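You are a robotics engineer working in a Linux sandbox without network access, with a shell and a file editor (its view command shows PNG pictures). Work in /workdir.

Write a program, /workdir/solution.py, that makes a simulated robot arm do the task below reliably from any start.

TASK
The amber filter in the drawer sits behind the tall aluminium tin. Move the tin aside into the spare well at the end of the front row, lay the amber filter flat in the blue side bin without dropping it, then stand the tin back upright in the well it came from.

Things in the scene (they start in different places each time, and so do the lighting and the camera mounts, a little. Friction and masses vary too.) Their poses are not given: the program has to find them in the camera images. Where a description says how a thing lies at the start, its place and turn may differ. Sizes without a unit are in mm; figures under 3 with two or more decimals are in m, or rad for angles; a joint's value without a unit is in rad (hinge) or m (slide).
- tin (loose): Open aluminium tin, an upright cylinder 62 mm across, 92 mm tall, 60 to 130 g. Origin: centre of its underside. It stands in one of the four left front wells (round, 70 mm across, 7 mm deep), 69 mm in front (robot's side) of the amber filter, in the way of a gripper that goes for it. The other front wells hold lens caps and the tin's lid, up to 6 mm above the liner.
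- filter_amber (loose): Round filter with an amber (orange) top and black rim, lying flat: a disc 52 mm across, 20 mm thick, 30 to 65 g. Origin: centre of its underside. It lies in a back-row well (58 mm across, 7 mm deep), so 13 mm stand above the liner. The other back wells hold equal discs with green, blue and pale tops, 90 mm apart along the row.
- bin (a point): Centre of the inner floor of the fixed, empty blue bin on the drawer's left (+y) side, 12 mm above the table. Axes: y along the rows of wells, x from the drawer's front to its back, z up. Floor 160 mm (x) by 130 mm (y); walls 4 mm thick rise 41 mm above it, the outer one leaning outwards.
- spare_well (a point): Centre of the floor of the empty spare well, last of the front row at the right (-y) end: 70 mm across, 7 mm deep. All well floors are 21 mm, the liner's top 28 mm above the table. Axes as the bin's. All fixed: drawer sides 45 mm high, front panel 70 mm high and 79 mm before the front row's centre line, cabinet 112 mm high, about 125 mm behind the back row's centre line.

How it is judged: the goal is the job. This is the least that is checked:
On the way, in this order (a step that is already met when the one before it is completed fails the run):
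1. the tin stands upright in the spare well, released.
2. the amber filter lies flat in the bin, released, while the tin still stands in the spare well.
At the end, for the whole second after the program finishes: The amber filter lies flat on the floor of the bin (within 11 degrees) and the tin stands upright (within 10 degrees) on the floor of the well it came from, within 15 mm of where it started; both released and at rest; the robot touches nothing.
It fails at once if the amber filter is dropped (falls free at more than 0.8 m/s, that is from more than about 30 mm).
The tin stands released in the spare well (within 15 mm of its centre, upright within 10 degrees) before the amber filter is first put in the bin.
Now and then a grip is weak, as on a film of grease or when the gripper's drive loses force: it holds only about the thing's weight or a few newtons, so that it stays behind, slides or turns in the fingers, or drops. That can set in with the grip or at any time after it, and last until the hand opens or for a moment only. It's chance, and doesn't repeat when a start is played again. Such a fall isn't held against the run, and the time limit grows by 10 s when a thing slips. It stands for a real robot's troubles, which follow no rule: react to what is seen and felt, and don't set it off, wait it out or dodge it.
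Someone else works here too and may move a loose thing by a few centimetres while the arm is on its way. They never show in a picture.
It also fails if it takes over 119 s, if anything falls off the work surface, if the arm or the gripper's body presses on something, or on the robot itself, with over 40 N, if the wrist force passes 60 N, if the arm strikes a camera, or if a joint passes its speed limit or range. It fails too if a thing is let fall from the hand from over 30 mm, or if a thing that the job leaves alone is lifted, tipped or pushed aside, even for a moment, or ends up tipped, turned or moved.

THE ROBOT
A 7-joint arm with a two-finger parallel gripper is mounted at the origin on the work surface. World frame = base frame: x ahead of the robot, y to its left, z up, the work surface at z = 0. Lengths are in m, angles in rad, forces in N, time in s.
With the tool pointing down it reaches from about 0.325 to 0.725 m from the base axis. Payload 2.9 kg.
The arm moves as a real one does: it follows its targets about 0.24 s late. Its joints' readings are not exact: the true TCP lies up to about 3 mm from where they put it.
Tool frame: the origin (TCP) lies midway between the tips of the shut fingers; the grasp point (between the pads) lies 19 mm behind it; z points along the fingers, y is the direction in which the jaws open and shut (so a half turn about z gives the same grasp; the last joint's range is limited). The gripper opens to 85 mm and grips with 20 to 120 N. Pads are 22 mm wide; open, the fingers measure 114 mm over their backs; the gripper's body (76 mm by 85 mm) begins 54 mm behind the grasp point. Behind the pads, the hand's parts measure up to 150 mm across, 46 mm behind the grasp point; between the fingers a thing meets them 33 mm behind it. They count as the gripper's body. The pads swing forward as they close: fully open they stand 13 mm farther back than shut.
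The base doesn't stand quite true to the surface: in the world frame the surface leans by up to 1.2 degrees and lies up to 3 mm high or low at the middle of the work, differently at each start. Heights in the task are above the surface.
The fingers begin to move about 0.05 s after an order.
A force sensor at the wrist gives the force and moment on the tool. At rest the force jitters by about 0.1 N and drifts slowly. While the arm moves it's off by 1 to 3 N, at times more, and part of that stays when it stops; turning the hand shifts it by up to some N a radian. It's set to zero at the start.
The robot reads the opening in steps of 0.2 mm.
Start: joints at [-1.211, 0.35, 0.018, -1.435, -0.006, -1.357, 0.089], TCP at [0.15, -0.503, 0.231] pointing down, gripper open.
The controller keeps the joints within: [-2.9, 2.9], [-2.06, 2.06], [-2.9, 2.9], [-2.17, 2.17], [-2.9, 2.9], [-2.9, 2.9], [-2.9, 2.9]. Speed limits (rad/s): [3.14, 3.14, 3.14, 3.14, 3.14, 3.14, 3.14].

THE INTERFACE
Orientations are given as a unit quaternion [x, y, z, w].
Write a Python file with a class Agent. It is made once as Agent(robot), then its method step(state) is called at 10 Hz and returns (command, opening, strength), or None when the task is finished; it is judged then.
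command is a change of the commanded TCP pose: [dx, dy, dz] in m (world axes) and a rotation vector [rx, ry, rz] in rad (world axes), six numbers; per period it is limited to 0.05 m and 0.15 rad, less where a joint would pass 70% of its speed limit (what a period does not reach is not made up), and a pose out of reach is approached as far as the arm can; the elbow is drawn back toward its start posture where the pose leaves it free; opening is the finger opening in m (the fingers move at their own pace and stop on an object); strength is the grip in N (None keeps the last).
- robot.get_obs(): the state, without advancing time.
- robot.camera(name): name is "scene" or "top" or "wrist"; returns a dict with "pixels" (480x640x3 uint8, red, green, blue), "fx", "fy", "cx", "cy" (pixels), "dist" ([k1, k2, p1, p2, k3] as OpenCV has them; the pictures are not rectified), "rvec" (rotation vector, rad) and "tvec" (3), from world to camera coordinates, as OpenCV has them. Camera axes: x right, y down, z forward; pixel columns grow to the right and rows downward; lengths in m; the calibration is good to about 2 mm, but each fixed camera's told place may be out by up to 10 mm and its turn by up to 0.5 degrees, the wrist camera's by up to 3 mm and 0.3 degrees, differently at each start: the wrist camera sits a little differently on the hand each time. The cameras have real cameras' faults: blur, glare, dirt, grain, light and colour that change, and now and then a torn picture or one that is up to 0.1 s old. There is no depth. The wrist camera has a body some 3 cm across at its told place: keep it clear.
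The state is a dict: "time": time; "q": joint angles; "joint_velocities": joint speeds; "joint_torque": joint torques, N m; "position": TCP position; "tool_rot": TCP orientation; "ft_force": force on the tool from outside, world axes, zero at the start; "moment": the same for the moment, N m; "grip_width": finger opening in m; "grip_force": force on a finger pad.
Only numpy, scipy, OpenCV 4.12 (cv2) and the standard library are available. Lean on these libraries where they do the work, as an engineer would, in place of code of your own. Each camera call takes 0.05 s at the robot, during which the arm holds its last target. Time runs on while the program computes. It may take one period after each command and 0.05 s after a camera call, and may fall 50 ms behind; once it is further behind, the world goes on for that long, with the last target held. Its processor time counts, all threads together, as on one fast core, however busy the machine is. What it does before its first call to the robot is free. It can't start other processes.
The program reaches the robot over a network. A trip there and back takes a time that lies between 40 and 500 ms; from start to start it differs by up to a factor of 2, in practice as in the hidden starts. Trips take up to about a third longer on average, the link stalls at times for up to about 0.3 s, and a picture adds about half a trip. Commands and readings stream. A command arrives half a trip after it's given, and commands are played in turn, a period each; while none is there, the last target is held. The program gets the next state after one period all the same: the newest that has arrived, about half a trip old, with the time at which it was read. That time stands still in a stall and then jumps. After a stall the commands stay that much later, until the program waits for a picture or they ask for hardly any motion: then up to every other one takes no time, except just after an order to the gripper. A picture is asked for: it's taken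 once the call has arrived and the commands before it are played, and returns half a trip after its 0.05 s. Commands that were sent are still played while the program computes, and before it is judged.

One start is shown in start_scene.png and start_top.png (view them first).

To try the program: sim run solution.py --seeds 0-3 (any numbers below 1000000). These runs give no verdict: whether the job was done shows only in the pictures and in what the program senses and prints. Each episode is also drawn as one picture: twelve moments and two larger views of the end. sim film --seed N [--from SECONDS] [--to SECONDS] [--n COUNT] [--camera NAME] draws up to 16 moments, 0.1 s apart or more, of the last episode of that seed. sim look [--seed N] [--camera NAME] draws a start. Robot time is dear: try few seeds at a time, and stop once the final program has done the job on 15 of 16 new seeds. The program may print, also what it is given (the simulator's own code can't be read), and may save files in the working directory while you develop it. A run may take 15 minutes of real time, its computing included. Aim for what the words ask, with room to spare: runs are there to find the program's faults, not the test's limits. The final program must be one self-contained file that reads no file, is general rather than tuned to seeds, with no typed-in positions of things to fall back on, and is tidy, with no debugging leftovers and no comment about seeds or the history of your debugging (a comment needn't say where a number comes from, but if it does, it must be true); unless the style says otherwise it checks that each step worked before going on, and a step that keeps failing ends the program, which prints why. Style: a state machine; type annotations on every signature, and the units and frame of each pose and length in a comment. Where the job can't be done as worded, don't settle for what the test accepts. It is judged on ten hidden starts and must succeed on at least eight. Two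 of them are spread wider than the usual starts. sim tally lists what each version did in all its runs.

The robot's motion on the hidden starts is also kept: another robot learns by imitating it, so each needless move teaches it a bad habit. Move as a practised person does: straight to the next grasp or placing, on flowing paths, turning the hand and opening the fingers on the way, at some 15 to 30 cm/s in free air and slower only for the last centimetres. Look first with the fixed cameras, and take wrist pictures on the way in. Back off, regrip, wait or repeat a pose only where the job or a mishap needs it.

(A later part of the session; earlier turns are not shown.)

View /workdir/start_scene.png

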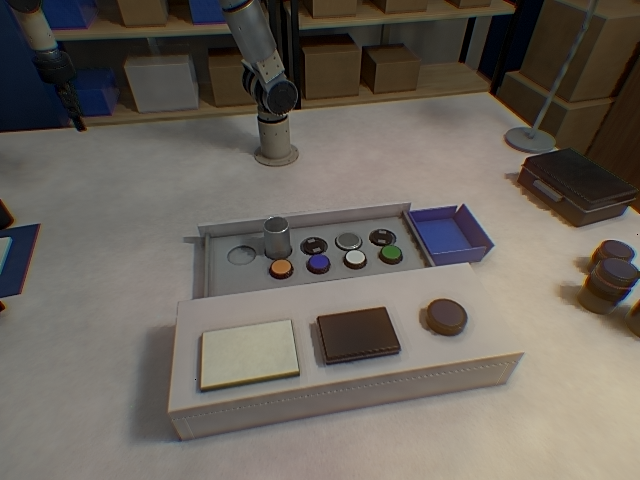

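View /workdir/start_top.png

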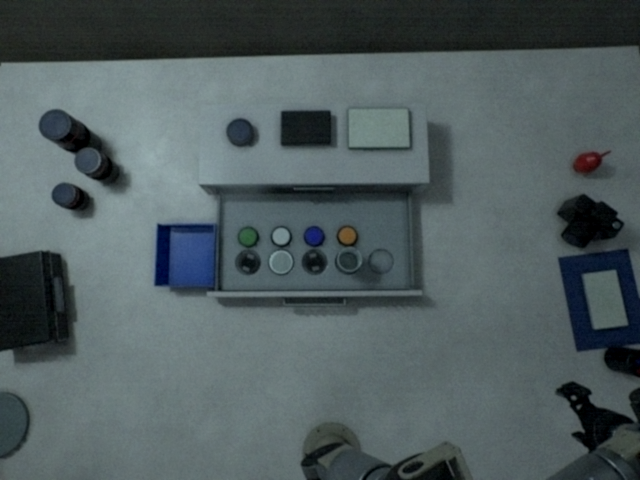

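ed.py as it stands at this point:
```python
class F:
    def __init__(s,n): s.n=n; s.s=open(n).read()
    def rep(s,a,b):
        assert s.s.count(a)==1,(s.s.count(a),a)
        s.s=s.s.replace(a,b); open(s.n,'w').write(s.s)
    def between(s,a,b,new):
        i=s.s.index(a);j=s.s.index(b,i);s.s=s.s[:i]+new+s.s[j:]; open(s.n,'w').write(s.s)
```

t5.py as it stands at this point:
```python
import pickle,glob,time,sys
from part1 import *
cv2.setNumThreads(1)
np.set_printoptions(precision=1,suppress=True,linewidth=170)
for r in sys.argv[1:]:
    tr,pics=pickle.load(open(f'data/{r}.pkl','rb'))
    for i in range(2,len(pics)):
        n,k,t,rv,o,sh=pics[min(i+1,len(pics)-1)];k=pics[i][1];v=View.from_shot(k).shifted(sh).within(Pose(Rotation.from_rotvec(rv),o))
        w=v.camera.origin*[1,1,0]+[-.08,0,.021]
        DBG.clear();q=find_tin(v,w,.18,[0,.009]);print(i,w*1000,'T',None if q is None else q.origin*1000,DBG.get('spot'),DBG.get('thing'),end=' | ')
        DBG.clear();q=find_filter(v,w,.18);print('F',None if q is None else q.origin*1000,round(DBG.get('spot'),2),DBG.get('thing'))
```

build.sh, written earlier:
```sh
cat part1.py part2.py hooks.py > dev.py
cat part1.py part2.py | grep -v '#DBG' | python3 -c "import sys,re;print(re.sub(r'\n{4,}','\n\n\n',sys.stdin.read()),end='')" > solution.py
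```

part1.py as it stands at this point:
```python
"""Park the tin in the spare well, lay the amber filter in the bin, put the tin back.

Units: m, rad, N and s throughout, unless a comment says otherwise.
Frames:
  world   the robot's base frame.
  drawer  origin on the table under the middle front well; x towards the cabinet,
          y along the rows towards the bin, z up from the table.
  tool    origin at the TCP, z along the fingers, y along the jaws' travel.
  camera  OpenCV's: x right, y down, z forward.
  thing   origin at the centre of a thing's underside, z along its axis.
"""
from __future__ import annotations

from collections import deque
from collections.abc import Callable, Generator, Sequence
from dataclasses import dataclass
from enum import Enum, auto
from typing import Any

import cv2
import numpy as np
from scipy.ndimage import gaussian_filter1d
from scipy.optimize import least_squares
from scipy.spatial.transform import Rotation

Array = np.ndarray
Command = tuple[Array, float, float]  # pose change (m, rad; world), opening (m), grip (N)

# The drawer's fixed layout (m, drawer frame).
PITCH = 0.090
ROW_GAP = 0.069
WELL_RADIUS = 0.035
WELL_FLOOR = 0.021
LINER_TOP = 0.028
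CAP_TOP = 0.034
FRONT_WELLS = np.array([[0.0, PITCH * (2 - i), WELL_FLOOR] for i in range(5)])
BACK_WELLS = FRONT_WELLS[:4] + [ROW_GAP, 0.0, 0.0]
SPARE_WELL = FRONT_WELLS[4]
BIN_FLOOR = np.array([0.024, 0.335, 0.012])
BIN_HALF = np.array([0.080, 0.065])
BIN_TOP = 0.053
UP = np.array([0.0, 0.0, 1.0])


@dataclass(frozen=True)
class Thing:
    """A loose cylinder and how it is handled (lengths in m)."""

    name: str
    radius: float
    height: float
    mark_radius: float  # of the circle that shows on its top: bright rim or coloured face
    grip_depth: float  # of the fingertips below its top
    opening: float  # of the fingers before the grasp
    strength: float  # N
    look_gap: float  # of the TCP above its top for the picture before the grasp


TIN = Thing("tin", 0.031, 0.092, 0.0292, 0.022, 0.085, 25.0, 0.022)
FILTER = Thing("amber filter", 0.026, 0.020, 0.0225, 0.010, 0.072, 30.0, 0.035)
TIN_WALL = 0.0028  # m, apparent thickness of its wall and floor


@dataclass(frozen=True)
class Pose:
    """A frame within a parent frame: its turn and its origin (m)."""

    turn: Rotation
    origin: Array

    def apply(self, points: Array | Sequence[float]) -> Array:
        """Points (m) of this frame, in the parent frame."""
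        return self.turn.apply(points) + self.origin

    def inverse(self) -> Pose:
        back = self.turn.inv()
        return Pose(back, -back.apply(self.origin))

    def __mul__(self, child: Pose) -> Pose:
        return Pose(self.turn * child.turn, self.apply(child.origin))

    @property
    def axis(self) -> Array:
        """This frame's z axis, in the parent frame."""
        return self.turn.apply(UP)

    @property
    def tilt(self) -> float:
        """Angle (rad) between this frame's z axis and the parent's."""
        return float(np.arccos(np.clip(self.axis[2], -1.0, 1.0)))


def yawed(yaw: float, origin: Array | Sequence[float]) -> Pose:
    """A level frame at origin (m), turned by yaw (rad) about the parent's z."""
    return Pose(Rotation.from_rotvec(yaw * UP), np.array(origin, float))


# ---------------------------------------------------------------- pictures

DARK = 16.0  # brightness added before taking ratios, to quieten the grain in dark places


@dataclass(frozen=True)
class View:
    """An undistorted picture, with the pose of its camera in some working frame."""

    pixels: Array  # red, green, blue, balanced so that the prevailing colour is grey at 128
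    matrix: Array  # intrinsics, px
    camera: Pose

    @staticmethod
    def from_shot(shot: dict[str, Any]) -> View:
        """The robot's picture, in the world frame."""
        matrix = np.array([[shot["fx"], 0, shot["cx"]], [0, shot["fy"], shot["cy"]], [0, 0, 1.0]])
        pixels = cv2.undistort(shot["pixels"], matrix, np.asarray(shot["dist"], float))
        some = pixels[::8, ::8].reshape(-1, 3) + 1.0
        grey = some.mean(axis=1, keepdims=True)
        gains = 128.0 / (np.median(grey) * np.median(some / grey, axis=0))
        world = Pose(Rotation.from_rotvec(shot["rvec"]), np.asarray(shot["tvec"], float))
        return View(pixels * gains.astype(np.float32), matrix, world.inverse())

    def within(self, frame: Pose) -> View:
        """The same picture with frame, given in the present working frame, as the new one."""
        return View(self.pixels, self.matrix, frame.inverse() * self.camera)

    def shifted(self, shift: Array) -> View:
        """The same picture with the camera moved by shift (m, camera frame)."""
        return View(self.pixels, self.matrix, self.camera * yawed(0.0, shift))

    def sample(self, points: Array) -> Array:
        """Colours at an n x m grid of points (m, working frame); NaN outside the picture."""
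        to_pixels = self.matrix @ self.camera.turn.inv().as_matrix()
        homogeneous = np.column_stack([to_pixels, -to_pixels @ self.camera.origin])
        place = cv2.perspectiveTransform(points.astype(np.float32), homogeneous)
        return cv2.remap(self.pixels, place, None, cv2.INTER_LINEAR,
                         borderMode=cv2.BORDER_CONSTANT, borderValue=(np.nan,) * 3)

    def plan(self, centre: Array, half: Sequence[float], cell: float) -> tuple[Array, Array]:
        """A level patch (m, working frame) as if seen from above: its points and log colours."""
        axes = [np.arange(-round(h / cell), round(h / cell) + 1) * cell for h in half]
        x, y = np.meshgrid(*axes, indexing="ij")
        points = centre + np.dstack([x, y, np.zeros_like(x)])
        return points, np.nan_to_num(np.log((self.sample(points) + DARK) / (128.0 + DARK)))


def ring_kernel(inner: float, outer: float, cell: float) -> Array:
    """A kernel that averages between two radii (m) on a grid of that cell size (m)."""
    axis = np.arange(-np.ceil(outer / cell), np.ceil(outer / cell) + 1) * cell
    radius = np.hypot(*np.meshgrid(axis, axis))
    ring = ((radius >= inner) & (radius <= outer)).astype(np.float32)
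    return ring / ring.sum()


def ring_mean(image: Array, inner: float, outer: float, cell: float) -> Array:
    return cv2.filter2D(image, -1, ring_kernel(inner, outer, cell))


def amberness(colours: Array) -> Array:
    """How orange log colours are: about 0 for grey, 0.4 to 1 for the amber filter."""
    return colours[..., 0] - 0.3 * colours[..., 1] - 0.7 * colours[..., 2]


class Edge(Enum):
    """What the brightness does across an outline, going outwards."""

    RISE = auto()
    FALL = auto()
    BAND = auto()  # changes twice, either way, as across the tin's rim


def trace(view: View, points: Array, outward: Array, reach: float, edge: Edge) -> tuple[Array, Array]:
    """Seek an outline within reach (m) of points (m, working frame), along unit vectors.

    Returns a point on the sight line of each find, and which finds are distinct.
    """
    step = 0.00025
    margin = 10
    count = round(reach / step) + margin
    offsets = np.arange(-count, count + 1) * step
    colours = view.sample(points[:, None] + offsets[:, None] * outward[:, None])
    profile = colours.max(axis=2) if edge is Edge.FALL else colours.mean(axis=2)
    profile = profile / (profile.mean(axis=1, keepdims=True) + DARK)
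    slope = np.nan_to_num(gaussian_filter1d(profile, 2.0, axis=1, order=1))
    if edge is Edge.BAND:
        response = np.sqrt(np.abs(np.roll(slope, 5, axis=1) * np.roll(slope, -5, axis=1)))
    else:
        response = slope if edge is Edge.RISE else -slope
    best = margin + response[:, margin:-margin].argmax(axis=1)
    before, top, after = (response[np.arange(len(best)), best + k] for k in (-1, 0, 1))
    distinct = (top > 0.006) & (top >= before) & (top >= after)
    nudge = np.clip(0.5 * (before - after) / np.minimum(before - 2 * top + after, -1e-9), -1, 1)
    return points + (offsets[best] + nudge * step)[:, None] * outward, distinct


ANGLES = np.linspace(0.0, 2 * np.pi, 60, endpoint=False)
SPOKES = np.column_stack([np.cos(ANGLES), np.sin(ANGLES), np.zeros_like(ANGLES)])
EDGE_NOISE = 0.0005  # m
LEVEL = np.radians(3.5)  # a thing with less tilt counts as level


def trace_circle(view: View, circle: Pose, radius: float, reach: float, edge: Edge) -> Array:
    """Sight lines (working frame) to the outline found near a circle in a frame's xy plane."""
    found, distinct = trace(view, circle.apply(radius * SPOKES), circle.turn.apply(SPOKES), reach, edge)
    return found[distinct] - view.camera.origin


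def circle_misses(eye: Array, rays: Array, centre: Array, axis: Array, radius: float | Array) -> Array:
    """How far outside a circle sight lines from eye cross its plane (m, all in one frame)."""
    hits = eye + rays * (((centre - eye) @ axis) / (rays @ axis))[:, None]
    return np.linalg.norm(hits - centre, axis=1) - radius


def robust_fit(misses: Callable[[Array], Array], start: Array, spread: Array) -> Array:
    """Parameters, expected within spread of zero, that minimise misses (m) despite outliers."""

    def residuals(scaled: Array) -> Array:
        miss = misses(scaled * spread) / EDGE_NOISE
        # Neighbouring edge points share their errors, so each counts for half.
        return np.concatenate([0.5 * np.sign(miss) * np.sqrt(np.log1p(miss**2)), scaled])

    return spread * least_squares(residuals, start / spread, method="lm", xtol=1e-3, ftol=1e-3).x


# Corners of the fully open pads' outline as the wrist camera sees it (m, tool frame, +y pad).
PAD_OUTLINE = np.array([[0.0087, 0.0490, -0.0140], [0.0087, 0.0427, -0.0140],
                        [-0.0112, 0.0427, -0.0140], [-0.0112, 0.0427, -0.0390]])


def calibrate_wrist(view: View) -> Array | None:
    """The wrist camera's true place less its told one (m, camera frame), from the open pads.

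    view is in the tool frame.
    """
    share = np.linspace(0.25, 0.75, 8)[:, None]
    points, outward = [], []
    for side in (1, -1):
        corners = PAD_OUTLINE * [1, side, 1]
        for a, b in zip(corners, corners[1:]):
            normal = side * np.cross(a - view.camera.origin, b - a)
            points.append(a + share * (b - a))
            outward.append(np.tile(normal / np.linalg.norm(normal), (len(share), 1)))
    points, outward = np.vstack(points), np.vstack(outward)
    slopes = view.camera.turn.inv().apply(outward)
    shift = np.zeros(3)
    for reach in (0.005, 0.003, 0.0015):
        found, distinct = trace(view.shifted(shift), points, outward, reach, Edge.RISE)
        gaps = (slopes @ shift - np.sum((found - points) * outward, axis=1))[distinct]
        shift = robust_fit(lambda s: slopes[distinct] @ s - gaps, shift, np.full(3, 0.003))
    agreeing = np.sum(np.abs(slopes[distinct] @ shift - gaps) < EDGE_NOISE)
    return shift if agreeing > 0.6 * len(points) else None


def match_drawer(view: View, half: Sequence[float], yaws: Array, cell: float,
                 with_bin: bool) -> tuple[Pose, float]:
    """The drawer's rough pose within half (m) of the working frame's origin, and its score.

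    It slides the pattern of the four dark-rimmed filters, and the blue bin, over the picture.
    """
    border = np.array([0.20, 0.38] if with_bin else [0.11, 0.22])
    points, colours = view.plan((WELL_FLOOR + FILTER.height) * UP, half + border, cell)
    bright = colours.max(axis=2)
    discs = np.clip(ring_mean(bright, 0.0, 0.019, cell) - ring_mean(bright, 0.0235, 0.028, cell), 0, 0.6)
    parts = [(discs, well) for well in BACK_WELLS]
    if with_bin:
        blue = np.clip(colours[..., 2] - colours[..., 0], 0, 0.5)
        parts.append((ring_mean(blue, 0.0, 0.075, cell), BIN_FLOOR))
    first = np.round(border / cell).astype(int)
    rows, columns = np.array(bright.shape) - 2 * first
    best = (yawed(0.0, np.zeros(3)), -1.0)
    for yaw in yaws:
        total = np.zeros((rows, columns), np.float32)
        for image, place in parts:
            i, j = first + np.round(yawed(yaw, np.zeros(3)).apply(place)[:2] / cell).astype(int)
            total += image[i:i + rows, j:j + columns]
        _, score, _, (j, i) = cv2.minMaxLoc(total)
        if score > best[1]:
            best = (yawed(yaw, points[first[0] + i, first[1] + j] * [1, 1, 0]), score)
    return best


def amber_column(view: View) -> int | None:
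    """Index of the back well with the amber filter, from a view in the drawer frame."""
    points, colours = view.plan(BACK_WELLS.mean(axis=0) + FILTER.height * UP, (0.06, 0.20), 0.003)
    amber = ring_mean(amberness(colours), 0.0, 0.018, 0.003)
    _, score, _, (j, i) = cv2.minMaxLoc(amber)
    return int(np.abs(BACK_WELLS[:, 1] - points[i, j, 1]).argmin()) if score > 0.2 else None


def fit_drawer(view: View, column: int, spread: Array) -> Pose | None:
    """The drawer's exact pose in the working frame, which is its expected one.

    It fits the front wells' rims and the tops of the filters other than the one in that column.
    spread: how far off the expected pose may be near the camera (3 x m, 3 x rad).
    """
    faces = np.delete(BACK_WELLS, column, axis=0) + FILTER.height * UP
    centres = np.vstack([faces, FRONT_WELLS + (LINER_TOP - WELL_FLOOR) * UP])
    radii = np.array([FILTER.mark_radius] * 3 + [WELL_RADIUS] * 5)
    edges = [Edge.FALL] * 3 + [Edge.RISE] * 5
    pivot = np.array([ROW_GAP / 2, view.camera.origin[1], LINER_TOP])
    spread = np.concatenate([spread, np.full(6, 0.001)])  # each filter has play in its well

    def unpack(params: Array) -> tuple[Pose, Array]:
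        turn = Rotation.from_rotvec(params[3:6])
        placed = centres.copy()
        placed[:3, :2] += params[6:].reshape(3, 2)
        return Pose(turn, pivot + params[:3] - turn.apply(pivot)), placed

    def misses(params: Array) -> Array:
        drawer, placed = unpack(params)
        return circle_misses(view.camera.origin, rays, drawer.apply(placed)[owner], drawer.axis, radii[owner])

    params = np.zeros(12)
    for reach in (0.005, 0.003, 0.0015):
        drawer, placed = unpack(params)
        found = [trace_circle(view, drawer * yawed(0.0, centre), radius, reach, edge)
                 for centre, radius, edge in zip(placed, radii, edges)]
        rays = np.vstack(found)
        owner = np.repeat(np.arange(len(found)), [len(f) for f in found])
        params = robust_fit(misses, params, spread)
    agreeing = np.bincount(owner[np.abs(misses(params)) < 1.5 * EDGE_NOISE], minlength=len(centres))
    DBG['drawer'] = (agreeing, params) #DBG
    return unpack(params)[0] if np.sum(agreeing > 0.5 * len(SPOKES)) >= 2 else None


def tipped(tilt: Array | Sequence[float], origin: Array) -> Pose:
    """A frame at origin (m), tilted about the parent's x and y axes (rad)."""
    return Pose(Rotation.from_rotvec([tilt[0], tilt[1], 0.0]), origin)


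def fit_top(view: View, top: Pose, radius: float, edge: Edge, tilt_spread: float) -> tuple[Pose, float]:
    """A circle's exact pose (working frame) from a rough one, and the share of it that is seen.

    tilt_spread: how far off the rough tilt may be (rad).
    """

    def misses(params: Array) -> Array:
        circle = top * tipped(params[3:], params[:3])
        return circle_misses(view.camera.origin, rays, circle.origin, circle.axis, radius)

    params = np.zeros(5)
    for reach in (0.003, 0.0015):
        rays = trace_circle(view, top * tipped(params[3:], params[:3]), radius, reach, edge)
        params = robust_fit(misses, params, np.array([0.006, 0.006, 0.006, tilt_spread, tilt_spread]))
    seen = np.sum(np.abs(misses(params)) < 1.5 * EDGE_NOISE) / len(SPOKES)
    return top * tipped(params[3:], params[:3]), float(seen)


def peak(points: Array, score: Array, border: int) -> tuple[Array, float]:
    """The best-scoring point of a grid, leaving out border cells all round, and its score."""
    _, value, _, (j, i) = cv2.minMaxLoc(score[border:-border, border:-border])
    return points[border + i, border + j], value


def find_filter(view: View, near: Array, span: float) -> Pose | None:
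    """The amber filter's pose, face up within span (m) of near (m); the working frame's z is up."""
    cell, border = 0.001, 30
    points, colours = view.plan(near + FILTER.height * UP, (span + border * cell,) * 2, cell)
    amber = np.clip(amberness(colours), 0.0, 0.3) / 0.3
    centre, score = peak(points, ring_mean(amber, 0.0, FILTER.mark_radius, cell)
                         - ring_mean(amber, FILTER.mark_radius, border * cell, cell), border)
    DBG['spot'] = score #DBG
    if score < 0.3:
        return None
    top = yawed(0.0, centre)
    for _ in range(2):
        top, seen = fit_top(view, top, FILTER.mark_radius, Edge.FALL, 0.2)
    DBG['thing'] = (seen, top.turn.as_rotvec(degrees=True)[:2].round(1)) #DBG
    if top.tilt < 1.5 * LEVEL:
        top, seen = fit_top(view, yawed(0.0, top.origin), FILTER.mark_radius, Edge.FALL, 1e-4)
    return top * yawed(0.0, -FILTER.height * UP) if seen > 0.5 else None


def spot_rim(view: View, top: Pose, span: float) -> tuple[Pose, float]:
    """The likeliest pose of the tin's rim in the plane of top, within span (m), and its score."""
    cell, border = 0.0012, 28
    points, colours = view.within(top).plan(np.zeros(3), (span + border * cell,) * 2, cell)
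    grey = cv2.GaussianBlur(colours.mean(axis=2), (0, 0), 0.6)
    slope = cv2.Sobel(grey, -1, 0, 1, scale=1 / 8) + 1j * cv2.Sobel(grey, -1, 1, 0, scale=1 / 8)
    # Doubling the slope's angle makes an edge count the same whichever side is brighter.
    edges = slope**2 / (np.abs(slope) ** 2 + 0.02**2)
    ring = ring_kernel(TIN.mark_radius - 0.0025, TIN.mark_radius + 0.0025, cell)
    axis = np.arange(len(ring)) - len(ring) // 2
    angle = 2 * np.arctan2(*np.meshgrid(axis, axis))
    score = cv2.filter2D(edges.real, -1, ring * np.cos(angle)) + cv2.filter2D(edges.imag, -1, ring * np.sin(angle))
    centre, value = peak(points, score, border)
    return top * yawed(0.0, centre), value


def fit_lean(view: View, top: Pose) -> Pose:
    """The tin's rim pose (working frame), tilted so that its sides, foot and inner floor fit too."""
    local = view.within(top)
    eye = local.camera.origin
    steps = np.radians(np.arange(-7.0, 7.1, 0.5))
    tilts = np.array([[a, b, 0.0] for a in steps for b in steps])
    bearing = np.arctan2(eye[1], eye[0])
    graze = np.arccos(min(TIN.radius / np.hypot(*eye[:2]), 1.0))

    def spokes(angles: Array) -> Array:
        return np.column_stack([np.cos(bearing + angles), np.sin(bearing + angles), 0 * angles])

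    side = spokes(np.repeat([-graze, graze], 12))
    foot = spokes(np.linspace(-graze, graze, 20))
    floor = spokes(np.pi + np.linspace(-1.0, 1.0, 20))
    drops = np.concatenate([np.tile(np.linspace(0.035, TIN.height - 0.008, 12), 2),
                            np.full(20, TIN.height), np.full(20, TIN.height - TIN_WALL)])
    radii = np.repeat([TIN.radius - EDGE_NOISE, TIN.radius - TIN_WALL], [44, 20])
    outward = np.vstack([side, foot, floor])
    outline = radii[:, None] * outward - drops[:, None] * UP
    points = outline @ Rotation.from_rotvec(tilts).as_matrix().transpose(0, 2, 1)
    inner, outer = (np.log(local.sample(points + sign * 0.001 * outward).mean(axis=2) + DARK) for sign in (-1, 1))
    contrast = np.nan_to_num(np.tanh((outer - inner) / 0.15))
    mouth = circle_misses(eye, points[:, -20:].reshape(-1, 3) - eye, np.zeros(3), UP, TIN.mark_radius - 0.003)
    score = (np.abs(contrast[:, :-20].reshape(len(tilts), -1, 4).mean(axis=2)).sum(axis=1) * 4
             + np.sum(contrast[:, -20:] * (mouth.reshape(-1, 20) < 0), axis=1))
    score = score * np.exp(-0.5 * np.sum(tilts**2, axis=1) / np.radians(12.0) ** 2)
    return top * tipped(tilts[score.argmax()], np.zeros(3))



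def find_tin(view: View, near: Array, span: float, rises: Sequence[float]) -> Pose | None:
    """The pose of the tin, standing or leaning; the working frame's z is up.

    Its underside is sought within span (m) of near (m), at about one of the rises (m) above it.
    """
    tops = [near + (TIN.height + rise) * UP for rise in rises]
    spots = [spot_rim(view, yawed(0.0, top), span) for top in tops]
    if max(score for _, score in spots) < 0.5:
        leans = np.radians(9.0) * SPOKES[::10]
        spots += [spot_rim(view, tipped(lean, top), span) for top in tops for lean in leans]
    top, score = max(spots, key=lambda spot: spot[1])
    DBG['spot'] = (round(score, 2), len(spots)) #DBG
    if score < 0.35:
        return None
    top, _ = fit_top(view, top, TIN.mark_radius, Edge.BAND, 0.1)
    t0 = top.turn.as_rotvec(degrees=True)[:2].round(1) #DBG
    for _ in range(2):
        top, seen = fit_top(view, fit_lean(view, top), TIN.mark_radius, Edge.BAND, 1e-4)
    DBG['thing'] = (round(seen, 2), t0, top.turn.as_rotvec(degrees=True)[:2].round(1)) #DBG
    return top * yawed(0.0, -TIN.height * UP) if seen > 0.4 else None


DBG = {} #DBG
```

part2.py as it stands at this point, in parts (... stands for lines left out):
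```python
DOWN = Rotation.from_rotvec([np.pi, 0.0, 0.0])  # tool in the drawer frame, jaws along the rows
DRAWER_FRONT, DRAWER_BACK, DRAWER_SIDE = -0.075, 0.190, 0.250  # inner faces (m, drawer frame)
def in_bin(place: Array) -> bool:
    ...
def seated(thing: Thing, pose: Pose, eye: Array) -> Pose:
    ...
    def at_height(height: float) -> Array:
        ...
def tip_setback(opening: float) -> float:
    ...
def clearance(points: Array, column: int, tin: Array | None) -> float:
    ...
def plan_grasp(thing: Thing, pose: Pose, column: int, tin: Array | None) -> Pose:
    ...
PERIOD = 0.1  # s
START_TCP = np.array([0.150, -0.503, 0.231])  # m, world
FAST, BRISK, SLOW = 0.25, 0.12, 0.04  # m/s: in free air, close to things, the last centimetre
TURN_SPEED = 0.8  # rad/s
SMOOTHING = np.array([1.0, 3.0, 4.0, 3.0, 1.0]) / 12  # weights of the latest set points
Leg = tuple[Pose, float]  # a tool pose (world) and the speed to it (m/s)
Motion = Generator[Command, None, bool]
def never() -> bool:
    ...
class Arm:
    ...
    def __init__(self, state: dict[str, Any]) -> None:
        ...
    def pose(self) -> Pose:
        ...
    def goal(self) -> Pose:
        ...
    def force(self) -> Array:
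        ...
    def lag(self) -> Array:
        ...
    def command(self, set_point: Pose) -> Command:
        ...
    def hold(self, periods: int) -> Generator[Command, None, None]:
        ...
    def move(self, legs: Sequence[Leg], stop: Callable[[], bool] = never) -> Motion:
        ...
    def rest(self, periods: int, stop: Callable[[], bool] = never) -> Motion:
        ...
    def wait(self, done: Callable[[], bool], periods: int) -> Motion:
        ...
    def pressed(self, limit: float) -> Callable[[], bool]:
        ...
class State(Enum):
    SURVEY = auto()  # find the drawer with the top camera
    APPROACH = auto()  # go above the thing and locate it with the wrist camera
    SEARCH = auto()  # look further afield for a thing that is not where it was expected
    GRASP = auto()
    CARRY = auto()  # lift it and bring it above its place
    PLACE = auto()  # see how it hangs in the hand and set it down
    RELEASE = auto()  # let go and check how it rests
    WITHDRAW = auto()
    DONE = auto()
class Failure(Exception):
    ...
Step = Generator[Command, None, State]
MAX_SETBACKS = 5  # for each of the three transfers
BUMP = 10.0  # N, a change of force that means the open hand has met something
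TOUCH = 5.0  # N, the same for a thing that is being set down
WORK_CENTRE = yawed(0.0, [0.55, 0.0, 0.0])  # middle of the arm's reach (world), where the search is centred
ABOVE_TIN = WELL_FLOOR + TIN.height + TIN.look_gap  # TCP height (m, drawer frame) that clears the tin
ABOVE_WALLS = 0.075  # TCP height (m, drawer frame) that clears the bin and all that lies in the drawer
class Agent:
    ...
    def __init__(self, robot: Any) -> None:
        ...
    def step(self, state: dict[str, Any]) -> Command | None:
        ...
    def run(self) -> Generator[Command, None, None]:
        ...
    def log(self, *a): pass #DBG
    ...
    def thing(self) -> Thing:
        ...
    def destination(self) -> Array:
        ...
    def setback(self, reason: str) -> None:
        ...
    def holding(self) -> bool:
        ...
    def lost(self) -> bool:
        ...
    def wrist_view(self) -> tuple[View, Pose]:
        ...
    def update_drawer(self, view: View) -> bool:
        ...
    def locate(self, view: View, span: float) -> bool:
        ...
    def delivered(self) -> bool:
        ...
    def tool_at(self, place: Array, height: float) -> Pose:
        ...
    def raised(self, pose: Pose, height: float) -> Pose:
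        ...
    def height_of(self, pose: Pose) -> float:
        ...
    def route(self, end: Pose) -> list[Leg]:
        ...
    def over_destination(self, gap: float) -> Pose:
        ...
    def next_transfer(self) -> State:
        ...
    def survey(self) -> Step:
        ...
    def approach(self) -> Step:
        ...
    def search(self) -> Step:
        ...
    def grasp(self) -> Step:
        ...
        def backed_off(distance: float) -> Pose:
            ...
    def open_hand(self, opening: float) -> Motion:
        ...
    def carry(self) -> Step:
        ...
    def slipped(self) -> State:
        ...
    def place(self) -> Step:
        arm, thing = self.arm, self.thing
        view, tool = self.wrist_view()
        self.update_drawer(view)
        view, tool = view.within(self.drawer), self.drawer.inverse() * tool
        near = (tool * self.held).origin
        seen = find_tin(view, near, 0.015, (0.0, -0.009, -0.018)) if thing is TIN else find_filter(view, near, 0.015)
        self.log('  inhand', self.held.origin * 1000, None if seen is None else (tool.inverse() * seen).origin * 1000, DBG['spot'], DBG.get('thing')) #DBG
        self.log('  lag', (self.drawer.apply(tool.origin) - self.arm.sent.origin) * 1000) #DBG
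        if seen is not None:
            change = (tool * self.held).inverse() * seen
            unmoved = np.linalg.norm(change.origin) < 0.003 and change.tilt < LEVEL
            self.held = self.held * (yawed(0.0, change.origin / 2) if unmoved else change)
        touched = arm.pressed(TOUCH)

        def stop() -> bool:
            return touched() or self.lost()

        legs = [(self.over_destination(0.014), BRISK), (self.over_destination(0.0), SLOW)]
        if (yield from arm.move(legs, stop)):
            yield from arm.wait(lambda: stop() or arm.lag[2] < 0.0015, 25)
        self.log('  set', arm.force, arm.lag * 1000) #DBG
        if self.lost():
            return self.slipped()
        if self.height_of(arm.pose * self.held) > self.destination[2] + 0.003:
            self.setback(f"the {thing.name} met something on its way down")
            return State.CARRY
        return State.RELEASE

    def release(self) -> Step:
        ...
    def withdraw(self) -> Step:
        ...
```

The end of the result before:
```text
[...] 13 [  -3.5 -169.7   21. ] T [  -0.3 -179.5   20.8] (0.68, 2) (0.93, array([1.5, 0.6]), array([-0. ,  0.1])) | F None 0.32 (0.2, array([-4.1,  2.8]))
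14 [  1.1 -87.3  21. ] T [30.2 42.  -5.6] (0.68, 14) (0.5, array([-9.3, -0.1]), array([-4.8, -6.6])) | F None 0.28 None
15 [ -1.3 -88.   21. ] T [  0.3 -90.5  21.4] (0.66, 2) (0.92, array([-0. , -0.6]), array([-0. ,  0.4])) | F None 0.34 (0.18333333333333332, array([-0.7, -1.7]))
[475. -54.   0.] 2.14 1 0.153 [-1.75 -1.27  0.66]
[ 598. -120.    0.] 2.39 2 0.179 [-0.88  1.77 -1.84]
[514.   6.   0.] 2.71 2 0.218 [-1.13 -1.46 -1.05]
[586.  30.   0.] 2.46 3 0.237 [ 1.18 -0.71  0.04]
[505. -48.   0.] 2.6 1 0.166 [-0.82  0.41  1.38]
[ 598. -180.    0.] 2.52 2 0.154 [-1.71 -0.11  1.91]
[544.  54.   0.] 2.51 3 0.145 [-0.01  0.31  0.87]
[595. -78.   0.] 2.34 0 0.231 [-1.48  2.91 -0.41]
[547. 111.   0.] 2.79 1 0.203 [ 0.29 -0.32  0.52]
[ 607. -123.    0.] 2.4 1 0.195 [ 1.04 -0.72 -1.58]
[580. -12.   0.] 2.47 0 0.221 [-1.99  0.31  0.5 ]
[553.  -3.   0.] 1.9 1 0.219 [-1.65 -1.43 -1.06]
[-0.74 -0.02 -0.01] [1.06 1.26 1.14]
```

```bash
cd /workdir; python3 - <<'E'
from ed import F
p=F('part1.py')
p.between("def peak(","def fit_lean",'''def peaks(points: Array, score: Array, border: int, count: int) -> list[tuple[Array, float]]:
    """The highest separate peaks of a score on a grid of points, border cells or more from its edge."""
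    points, score = points[border:-border, border:-border], score[border:-border, border:-border].copy()
    found = []
    for _ in range(count):
        _, value, _, (j, i) = cv2.minMaxLoc(score)
        found.append((points[i, j], value))
        cv2.circle(score, (j, i), border // 2, -1.0, cv2.FILLED)
    return found


def find_filter(view: View, near: Array, span: float) -> Pose | None:
    """The amber filter's pose, face up within span (m) of near (m); the working frame's z is up."""
    cell, border = 0.0012, 25
    spots = []
    for rise in (-0.012, 0.0, 0.015):
        points, colours = view.plan(near + (FILTER.height + rise) * UP, (span + border * cell,) * 2, cell)
        amber = np.clip(amberness(colours), 0.0, 0.25) / 0.25
        spots += peaks(points, ring_mean(amber, 0.0, FILTER.mark_radius, cell)
                       - ring_mean(amber, FILTER.mark_radius, border * cell, cell), border, 1)
    centre, score = max(spots, key=lambda spot: spot[1])
    DBG['spot'] = score #DBG
    if score < 0.3:
        return None
    top = yawed(0.0, centre)
    for _ in range(2):
        top, seen = fit_top(view, top, FILTER.mark_radius, Edge.FALL, 0.2)
    DBG['thing'] = (seen, top.turn.as_rotvec(degrees=True)[:2].round(1)) #DBG
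    if top.tilt < 1.5 * LEVEL:
        top, seen = fit_top(view, yawed(0.0, top.origin), FILTER.mark_radius, Edge.FALL, 1e-4)
    return top * yawed(0.0, -FILTER.height * UP) if seen > 0.6 else None


def spot_rims(view: View, top: Pose, span: float, count: int) -> list[tuple[Pose, float]]:
    """The likeliest poses of the tin's rim in the plane of top, within span (m), with their scores."""
    cell, border = 0.0012, 28
    points, colours = view.within(top).plan(np.zeros(3), (span + border * cell,) * 2, cell)
    grey = cv2.GaussianBlur(colours.mean(axis=2), (0, 0), 0.6)
    slope = cv2.Sobel(grey, -1, 0, 1, scale=1 / 8) + 1j * cv2.Sobel(grey, -1, 1, 0, scale=1 / 8)
    # Doubling the slope's angle makes an edge count the same whichever side is brighter.
    edges = slope**2 / (np.abs(slope) ** 2 + 0.02**2)
    ring = ring_kernel(TIN.mark_radius - 0.0025, TIN.mark_radius + 0.0025, cell)
    axis = np.arange(len(ring)) - len(ring) // 2
    angle = 2 * np.arctan2(*np.meshgrid(axis, axis))
    score = cv2.filter2D(edges.real, -1, ring * np.cos(angle)) + cv2.filter2D(edges.imag, -1, ring * np.sin(angle))
    return [(top * yawed(0.0, centre), value) for centre, value in peaks(points, score, border, count)]


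''')
p.between("    tops = [near + (TIN","DBG = {}",'''    spots = [spot for rise in rises for spot in spot_rims(view, yawed(0.0, near + (TIN.height + rise) * UP), span, 4)]
    for n, (top, score) in enumerate(sorted(spots, key=lambda spot: -spot[1])[:6]):
        if score < 0.6:
            leaning = [spot for lean in np.radians(9.0) * SPOKES[::10]
                       for spot in spot_rims(view, top * tipped(lean, np.zeros(3)), 0.007, 1)]
            top, score = max([(top, score), *leaning], key=lambda spot: spot[1])
        DBG['spot'] = (round(score, 2), n) #DBG
        if score < 0.35:
            continue
        top, _ = fit_top(view, top, TIN.mark_radius, Edge.BAND, 0.1)
        t0 = top.turn.as_rotvec(degrees=True)[:2].round(1) #DBG
        for _ in range(2):
            top, seen = fit_top(view, fit_lean(view, top), TIN.mark_radius, Edge.BAND, 1e-4)
        DBG['thing'] = (round(seen, 2), t0, top.turn.as_rotvec(degrees=True)[:2].round(1)) #DBG
        pose = top * yawed(0.0, -TIN.height * UP)
        if seen > 0.6 and min(rises) - 0.007 < pose.origin[2] - near[2] < max(rises) + 0.016:
            return pose
    return None


''')
p.rep("for n, (top, score) in enumerate(sorted(spots, key=lambda spot: -spot[1])[:6]):","for top, score in sorted(spots, key=lambda spot: -spot[1])[:6]:")
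p.rep("(round(score, 2), n)","round(score, 2)")
q=F('part2.py')
q.rep("""        if self.height_of(arm.pose * self.held) > self.destination[2] + 0.003:
""","""        # The tin must get past the well's edge; the filter may rest on any floor it has reached.
        if self.height_of(arm.pose * self.held) - self.destination[2] > (0.003 if thing is TIN else 0.020):
""")
E
sh build.sh; OMP_NUM_THREADS=1 python3 t5.py r7550 r7361; sim run dev.py --seeds 1-4
```

```text
2 [ 5.8 91.9 21. ] T [ 1.6 88.5 20.9] 0.63 (0.98, array([0.2, 0. ]), array([-0.3,  0. ])) | F [70.2 88.3 24.4] 0.9 (1.0, array([-0.7, -1.3]))
3 [  -0.9 -169.7   21. ] T None 0.42 (0.32, array([  4.6, -12.7]), array([ -1.8, -12.7])) | F None 0.09 None
4 [   0.7 -175.8   21. ] T [  -2.4 -180.4   19.5] 0.67 (0.82, array([ 1.4, -1.1]), array([-0.1,  0.4])) | F None 0.14 None
5 [69.9 90.4 21. ] T None 0.38 (0.25, array([ 6.6, -8.4]), array([10. , -1.9])) | F [70.7 88.1 23.4] 0.95 (1.0, array([-0.1, -0.1]))
6 [ 25.8 338.   21. ] T None 0.39 (0.23, array([ 7. , -4.4]), array([-1.5, -4.4])) | F None 0.42 (0.4166666666666667, array([ 14.1, -12.9]))
7 [ 23.2 339.   21. ] T None 0.29 (0.42, array([ 8.5, -0.4]), array([1.5, 1.6])) | F [ 24.1 334.7  14.7] 0.68 (1.0, array([0.4, 0.7]))
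8 [  -4.2 -173.9   21. ] T [  -1.6 -179.9   20.2] 0.68 (0.95, array([-0.1, -0.1]), array([-0.1,  0.4])) | F None 0.1 None
9 [ 1.6 92.3 21. ] T None 0.41 (0.28, array([  1.1, -10.2]), array([ -0.4, -14.2])) | F None 0.08 None
10 [ 0.7 94.1 21. ] T [-1.2 89.2 21.2] 0.66 (0.85, array([ 0.4, -0.5]), array([-0.6, -0. ])) | F None 0.07 None
2 [-12.9 -69.7  21. ] T [ -0.4 -88.8  21.3] 0.76 (1.0, array([1.1, 1. ]), array([0.1, 0.5])) | F [ 68.6 -90.3  21.8] 0.84 (1.0, array([1.7, 1.1]))
3 [   0.3 -172.9   21. ] T None 0.48 (0.23, array([ 3.9, -9.5]), array([ 10.9, -12.5])) | F [ 68.6 -90.2  21.8] 0.84 (1.0, array([-0.3,  0.2]))
4 [  -2.9 -180.2   21. ] T [  -1.4 -179.4   21.1] 0.67 (0.87, array([ 0. , -0.4]), array([0. , 1.1])) | F [ 68.5 -90.3  21.5] 0.91 (1.0, array([-0.3,  0.5]))
5 [ 68.  -87.7  21. ] T None 0.38 (0.33, array([-1.4, -4.5]), array([1.6, 1. ])) | F [ 68.4 -90.3  21.9] 0.9 (1.0, array([0.1, 0.3]))
6 [ 25.2 335.1  21. ] T [  2.3 330.1  20.7] 0.51 (0.63, array([-6.5,  8. ]), array([-2.5, 15.5])) | F None 0.43 (0.23333333333333334, array([4.9, 0.7]))
7 [ 23.7 337.3  21. ] T None 0.31 None | F [ 23.7 334.8  11.5] 0.9 (1.0, array([0.1, 0.8]))
8 [ 27.2 340.4  21. ] T None 0.38 (0.35, array([-4. , -2.5]), array([-4.5, -3. ])) | F [ 23.6 335.2  11.4] 0.9 (1.0, array([ 0.1, -1.2]))
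9 [ 28.3 341.6  21. ] T None 0.4 (0.42, array([ -1.6, -12.5]), array([-4.1, -7.5])) | F [ 26.  351.8  10.9] 0.9 (1.0, array([-0.5, -1.3]))
10 [ 27.9 340.6  21. ] T None 0.56 (0.37, array([10.2,  2.6]), array([16.1, 15.2])) | F [ 26.  352.5  11.3] 0.92 (1.0, array([ 0.1, -2. ]))
11 [ 27.2 353.7  21. ] T None 0.39 (0.42, array([-7. , -2.8]), array([-6. , -4.8])) | F [ 26.1 351.7  11.1] 0.91 (1.0, array([ 0.3, -1. ]))
12 [ 31.5 355.1  21. ] T None 0.4 (0.28, array([ 5.5, 10.3]), array([14. , 18.8])) | F [ 45.3 365.8  10.9] 0.91 (1.0, array([ 0. , -0.9]))
13 [  -3.5 -169.7   21. ] T [  -0.3 -179.5   20.8] 0.68 (0.93, array([1.5, 0.6]), array([-0. ,  0.1])) | F None 0.34 (0.13333333333333333, array([-9. ,  0.7]))
14 [  1.1 -87.3  21. ] T None 0.45 (0.55, array([10. , -1.4]), array([12.5,  2.6])) | F None 0.32 (0.2, array([-1.4, 15.7]))
15 [ -1.3 -88.   21. ] T [  0.3 -90.5  21.4] 0.66 (0.92, array([-0. , -0.6]), array([-0. ,  0.4])) | F None 0.38 (0.23333333333333334, array([ 5. , -2.1]))
seed 1: ran (34.9 s, 0.45 s of it while the program computed)
  peaks (forces smoothed over 0.04 s; joint_speed as a share of its limit): {'wrist_N': 9.82, 'joint_speed': 0.13}
  printed:
    0.0 State.SURVEY
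    0.9   survey [586.  30.   0.] 2.4618 3 [ 1.19 -0.7   0.04]
    0.9 State.APPROACH
    4.8   drawer [13 60 60 31 57 59 39 51] [ 1.05  3.69 -1.97  6.82  6.    2.85]
    4.8   locate [-0.38  1.41  0.21] 0.74 (1.0, array([1.2, 1. ]), array([0.2, 0.5]))
    4.8   lag [-3.11  2.83  2.16] [ 0.13 -0.22  0.11]
    4.8 State.GRASP
    6.7   grasped 0.0621 28.33 [1.07 0.12 7.01] [ 0.48 -0.25  1.13]
    6.7 State.CARRY
    8.2 State.PLACE
    8.8   drawer [ 0  0 59  0 31 54 59 33] [ 0.62 -0.4   0.71 -0.37  1.99  0.43]
    8.8   inhand [-0.68 -0.   64.96] [ 0.23  0.43 64.29] 0.65 (0.92, array([-0.1, -0.5]), array([-0.6,  0. ]))
    8.8   lag [0.21 4.36 0.34]
    10.6   set [ 0.88  1.48 -0.98] [-0.43 -0.25  1.13]
    10.6 State.RELEASE
    11.5   locate [-0.22  0.73  0.47] 0.65 (0.93, array([ 0., -0.]), array([0. , 0.5]))
    11.5 State.APPROACH
    13.7   drawer [ 0 53 55 10 44 26 55 35] [-0.2   0.25 -0.42 -0.94  2.02 -0.27]
    13.7   locate [-0.49 -0.33  0.92] 0.9131 (1.0, array([0.1, 0.3]))
    13.7   lag [-1.77 -1.02  3.87] [0.04 0.03 0.21]
    13.7 State.GRASP
    15.5   grasped 0.0506 29.1098 [ 0.21  3.13 17.29] [-0.39 -0.35  1.13]
    15.5 State.CARRY
    18.3 State.PLACE
    18.8   drawer [60  0  0 41  8  0  0  0] [-1.13  1.64 -0.31  0.08 -0.03 -1.06]
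    18.8   inhand [ 0.44 -0.    7.25] [0.37 0.05 7.33] 0.8252 (1.0, array([0.2, 1. ]))
    18.8   lag [-0.83 -1.68  0.84]
    20.6   set [ 0.59  0.99 -0.29] [-0.41 -0.26  0.93]
    20.6 State.RELEASE
    21.6   locate [-0.36 -0.22 -9.81] 0.9068 (1.0, array([0.1, 0.9]))
    21.6 State.APPROACH
    25.5   drawer [ 0  0 60  0 35 53 57 36] [ 2.02 -1.82  0.53  0.33  1.26  1.68]
    25.5   locate [-0.58  0.33  0.07] 0.71 (1.0, array([0.7, 0.5]), array([0.2, 0. ]))
    25.5   lag [-0.55  5.21  1.19] [ 0.16 -0.17  0.17]
    25.5 State.GRASP
    27.3   grasped 0.0621 28.507 [0.8  0.93 2.74] [-0.7  -1.47  1.25]
    27.3 State.CARRY
    28.8 State.PLACE
    29.4   drawer [ 0 60 60 22 57 56 32 56] [-0.49  0.2  -0.54  0.19  0.42 -0.5 ]
    29.4   inhand [ 0.87 -0.   65.08] [ 0.79 -0.87 64.57] 0.65 (0.87, array([-0.3,  0.2]), array([0.2, 0.2]))
    29.4   lag [ 0.38 -1.05  0.34]
    31.1   set [ 0.72  1.34 -0.94] [-0.46 -0.23  1.15]
    31.1 State.RELEASE
    32.0   locate [-0.64  0.07  0.26] 0.69 (0.92, array([ 0.2, -0.2]), array([0.2, 0.3]))
    32.0 State.WITHDRAW
    Done: the amber filter lies in the bin and the tin is back in its well.
    r7361
seed 2: ran (34.04 s, 0.55 s of it while the program computed)
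  peaks (forces smoothed over 0.04 s; joint_speed as a share of its limit): {'wrist_N': 14.92, 'joint_speed': 0.17}
  printed:
    0.0 State.SURVEY
    0.7   survey [514.   6.   0.] 2.7124 2 [-1.19 -1.46 -1.09]
    0.7 State.APPROACH
    4.5   drawer [37 60 60 56 60 35 33 57] [-1.61  1.21 -1.55 15.14  2.27 -5.58]
    4.5   locate [-0.07  0.77 -0.72] 0.66 (0.95, array([ 0.5, -1.6]), array([ 0. , -0.1]))
    4.5   lag [-3.81 -2.48  1.56] [ 0.02 -0.09 -0.7 ]
    4.5 State.GRASP
    6.2   grasped 0.0621 27.5112 [-0.88  1.02  4.6 ] [-1.13 -0.2   0.76]
    6.2 State.CARRY
    8.0 State.PLACE
    8.6   drawer [ 0  0 60  0 32 56 39 31] [ 1.68 -0.63  0.74 -1.43 -0.52 -0.33]
    8.6   inhand [ 1.21 -0.   64.59] [ 0.03  0.56 64.53] 0.69 (0.95, array([ 0.2, -0.5]), array([-0.3,  0.5]))
    8.6   lag [1.3  4.91 1.25]
    10.2   set [-0.38  0.02 -0.53] [-0.43 -0.25  1.39]
    10.2 State.RELEASE
    11.0   locate [-0.66 -0.45 -1.21] 0.59 (0.85, array([ 0.3, -1.9]), array([-0.2,  0.1]))
    11.0 State.APPROACH
    13.3   drawer [52 60 60 50 22 52 35 28] [-1.41  0.93 -0.17  0.11 -1.91  0.39]
    13.3   locate [-0.74  0.22  1.51] 0.9422 (1.0, array([-0.2,  0.2]))
    13.3   lag [-2.68 -4.    4.25] [ 0.05 -0.05 -0.44]
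    13.3 State.GRASP
    15.1   grasped 0.0504 32.2024 [-0.74  0.48  9.34] [-0.22 -0.34  1.21]
    15.1 State.CARRY
    17.6 State.PLACE
    18.0   drawer [59  0  0 57 10  0  0  0] [-2.17  0.13  0.56  0.39  0.01 -1.16]
    18.0   inhand [ 0.18 -0.    7.33] [0.73 0.02 6.47] 0.8651 (1.0, array([-0.2,  0.5]))
    18.0   lag [-0.37 -1.96  1.08]
    19.8   set [-0.24  0.24  0.36] [-0.43 -0.27  0.94]
    19.8 State.RELEASE
    20.6   locate [-0.17 -0.39 -8.39] 0.9514 (1.0, array([-0.3,  0.6]))
    20.6 State.APPROACH
    24.4   drawer [ 0  0 60  0 33 55 39 36] [ 4.11 -1.19  0.13 -1.27 -0.14  0.46]
    24.4   locate [-0.61 -0.07 -1.67] 0.7 (0.97, array([ 0.1, -1.1]), array([ 0.1, -0.1]))
    24.4   lag [-1.07  2.52  2.21] [-0.05 -0.14 -0.42]
    24.4 State.GRASP
    26.1   grasped 0.0621 28.2323 [-0.17  0.13  2.79] [-0.29 -0.26  1.33]
    26.1 State.CARRY
    28.0 State.PLACE
    28.5   drawer [37 60 60 54 60 30 35 58] [-1.61  0.64 -0.54  1.23  0.61  0.52]
    28.5   inhand [ 0.24 -0.   65.17] [-0.78  0.14 65.67] 0.6 (0.9, array([ 0.3, -0.6]), array([-0.2,  0.4]))
    28.5   lag [ 0.4  -2.11  1.25]
    30.2   set [-0.44  0.43 -0.41] [-0.48 -0.28  1.09]
    30.2 State.RELEASE
    31.2   locate [-0.77 -0.19 -0.84] 0.53 (0.82, array([ 0.9, -1.7]), array([-0.1,  0.3]))
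    31.2 State.WITHDRAW
    Done: the amber filter lies in the bin and the tin is back in its well.
    r9954
seed 3: ran (38.24 s, 0.41 s of it while the program computed)
  peaks (forces smoothed over 0.04 s; joint_speed as a share of its limit): {'wrist_N': 20.44, 'joint_speed': 0.17}
  printed:
    0.0 State.SURVEY
    1.1   survey [505. -48.   0.] 2.5967 1 [-0.8   0.42  1.36]
    1.1 State.APPROACH
    5.2   drawer [60 60 60 56 32 37 52 29] [  0.27  -0.75  -2.99  13.74 -15.9   -0.72]
    5.2   locate [-0.91 -0.34 -1.17] 0.71 (0.95, array([0.8, 0.3]), array([-0.2, -0.2]))
    5.2   lag [-3.38 -2.67  1.44] [ 0.04 -0.08 -0.71]
    5.2 State.GRASP
    7.2   grasped 0.0621 29.0069 [ 1.25 -0.27  8.98] [-1.11  2.72  0.48]
    7.2 State.CARRY
    9.4 State.PLACE
    10.2   drawer [ 0 60 60  0 28 40 57 27] [ 2.   -0.45  1.77 -0.76 -0.74  0.26]
    10.2   inhand [ 1.03  0.   64.29] [ 1.77  0.19 64.18] 0.69 (0.85, array([-0.7, -0.4]), array([-0.2, -0.4]))
    10.2   lag [0.46 4.14 1.27]
    11.8   set [-0.54 -0.16 -0.88] [-0.48 -0.21  1.31]
    11.8 State.RELEASE
    12.8   locate [-0.93 -0.25 -0.38] 0.68 (0.9, array([0.2, 0. ]), array([-0.3,  0. ]))
    12.8 State.APPROACH
    15.8   drawer [60 60 45 28 46 33 34  0] [-1.64  0.38 -1.15 -0.77 -2.75  0.14]
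    15.8   locate [-0.38  0.3   0.89] 0.9505 (1.0, array([-0.3,  0.3]))
    15.8   lag [-1.18 -1.97  1.66] [ 0.05 -0.01 -0.33]
    15.8 State.GRASP
    17.7   grasped 0.0504 31.8911 [-0.65  0.09  3.65] [-0.33 -0.27  1.37]
    17.7 State.CARRY
    19.8 State.PLACE
    20.5   drawer [56  0  0 56  7  0  0  0] [-1.09  0.91 -0.86  0.15 -0.31 -0.97]
    20.5   inhand [ 0.31 -0.    7.5 ] [ 0.8  -0.02  6.67] 0.8741 (1.0, array([-0.4,  0.6]))
    20.5   lag [-0.27 -1.36  1.09]
    22.4   set [-0.53  0.17  0.35] [-0.45 -0.25  1.17]
    22.4 State.RELEASE
    23.5   locate [-0.29 -0.5  -8.69] 0.9652 (1.0, array([-0.5,  0.7]))
    23.5 State.APPROACH
    27.5   drawer [ 0 60 60  0 34 41 56 35] [ 3.11 -1.24  1.98 -0.06 -0.48  0.42]
    27.5   locate [ 0.3  -0.09 -0.94] 0.66 (0.93, array([ 1.7, -0.1]), array([ 0.2, -0.1]))
    27.5   lag [-0.37  3.97  1.33] [ 0.08 -0.13 -0.23]
    27.5 State.GRASP
    29.4   grasped 0.0621 28.2853 [ 1.12 -0.59  1.65] [-0.14 -0.52  1.32]
    29.4 State.CARRY
    31.6 State.PLACE
    32.4   drawer [60 60 60 57 32 38 55 18] [-1.82  0.22 -1.22  0.98 -1.17 -0.33]
    32.4   inhand [ 0.04 -0.   65.16] [ 0.19 -0.05 64.38] 0.67 (0.8, array([-1.1,  0.1]), array([-0.1,  0.1]))
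    32.4   lag [-0.   -0.71  1.24]
    34.3   set [-0.05 -0.11 -0.42] [-0.47 -0.25  0.88]
    34.3 State.RELEASE
    35.3   locate [-0.63  0.05 -0.18] 0.72 (0.92, array([ 0.5, -0.4]), array([-0. ,  0.1]))
    35.3 State.WITHDRAW
    Done: the amber filter lies in the bin and the tin is back in its well.
    r1315
seed 4: ran (32.82 s, 0.33 s of it while the program computed)
  peaks (forces smoothed over 0.04 s; joint_speed as a share of its limit): {'wrist_N': 9.55, 'joint_speed': 0.13}
  printed:
    0.0 State.SURVEY
    0.8   survey [ 598. -120.    0.] 2.3869 2 [-0.85  1.77 -1.83]
    0.8 State.APPROACH
    4.4   drawer [60 60 60 30 56 30 58 57] [-0.2  -1.61  1.94  3.33  0.16 -5.  ]
    4.4   locate [ 1.29 -0.38 -0.32] 0.84 (1.0, array([-0. ,  1.9]), array([-0. ,  0.4]))
    4.4   lag [-1.91 -1.55  1.18] [-0.23 -0.06  0.11]
    4.4 State.GRASP
    6.2   grasped 0.0621 28.9259 [1.21 0.04 8.03] [ 0.22 -0.04  1.11]
    6.2 State.CARRY
    8.0 State.PLACE
    8.5   drawer [ 0  0 60  0 33 60 59 34] [ 0.73 -0.32  0.9  -1.06  1.29  1.01]
    8.5   inhand [-0.41 -0.   64.94] [-0.87 -0.18 65.83] 0.79 (0.98, array([0.2, 0.3]), array([0.2, 0.3]))
    8.5   lag [0.61 4.42 1.3 ]
    10.0   set [ 0.45 -0.36 -1.  ] [-0.43 -0.26  0.95]
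    10.0 State.RELEASE
    10.8   locate [-1.34 -0.39 -0.44] 0.89 (1.0, array([-0.1,  0.8]), array([-0.1,  0.8]))
    10.8 State.APPROACH
    13.1   drawer [60 60 60 27 35 49 30 26] [-0.09  0.07 -0.43  1.52  1.1  -1.21]
    13.1   locate [0.97 0.36 0.34] 0.9183 (1.0, array([-0.2,  0.4]))
    13.1   lag [-1.81 -1.66  4.02] [ 0.06 -0.09  0.36]
    13.1 State.GRASP
    14.7   grasped 0.0504 32.034 [ 0.69 -0.31  6.06] [-0.14 -0.4   1.25]
    14.7 State.CARRY
    17.2 State.PLACE
    17.7   drawer [60  0  0 34 12  0  0  0] [-0.32  2.23 -0.31  0.15  0.98  0.21]
    17.7   inhand [ 0.09 -0.    7.37] [ 0.43 -0.07  7.35] 0.8651 (1.0, array([-0.3,  1. ]))
    17.7   lag [-0.66 -2.13  0.82]
    19.3   set [ 0.74 -0.24 -0.22] [-0.41 -0.31  0.98]
    19.3 State.RELEASE
    20.1   locate [ -0.39  -0.35 -11.1 ] 0.9412 (1.0, array([-0.1,  0.9]))
    20.1 State.APPROACH
    23.9   drawer [ 0  0 60  0 36 59 58 33] [ 0.65 -2.09  0.51 -0.64  0.9   1.9 ]
    23.9   locate [-0.63 -0.66  0.42] 0.89 (1.0, array([-0. ,  1.2]), array([-0.5,  0.2]))
    23.9   lag [-0.91  3.17  1.41] [ 0.03 -0.07  0.09]
    23.9 State.GRASP
    25.6   grasped 0.0621 28.3613 [ 0.44 -0.24  0.97] [-0.46 -0.74  1.33]
    25.6 State.CARRY
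    27.4 State.PLACE
    27.9   drawer [60 60 60 29 58 30 58 58] [-0.44 -0.   -0.47 -0.61 -0.42 -1.73]
    27.9   inhand [ 0.37 -0.   65.17] [ 0.84  0.6  64.74] 0.81 (1.0, array([-0.5,  0.5]), array([-0.5, -0. ]))
    27.9   lag [-0.36 -1.84  0.5 ]
    29.4   set [ 0.7  -0.45 -0.89] [-0.44 -0.15  1.4 ]
    29.4 State.RELEASE
    30.1   locate [-1.11  0.29 -0.8 ] 0.87 (1.0, array([-0.2,  0.7]), array([0.3, 0.7]))
    30.1 State.WITHDRAW
    Done: the amber filter lies in the bin and the tin is back in its well.
    r2619
seed 1 drawn, picture: /workdir/pics/film_23_1.png
seed 2 drawn, picture: /workdir/pics/film_23_2.png
seed 3 drawn, picture: /workdir/pics/film_23_3.png
seed 4 drawn, picture: /workdir/pics/film_23_4.png
4 run
```

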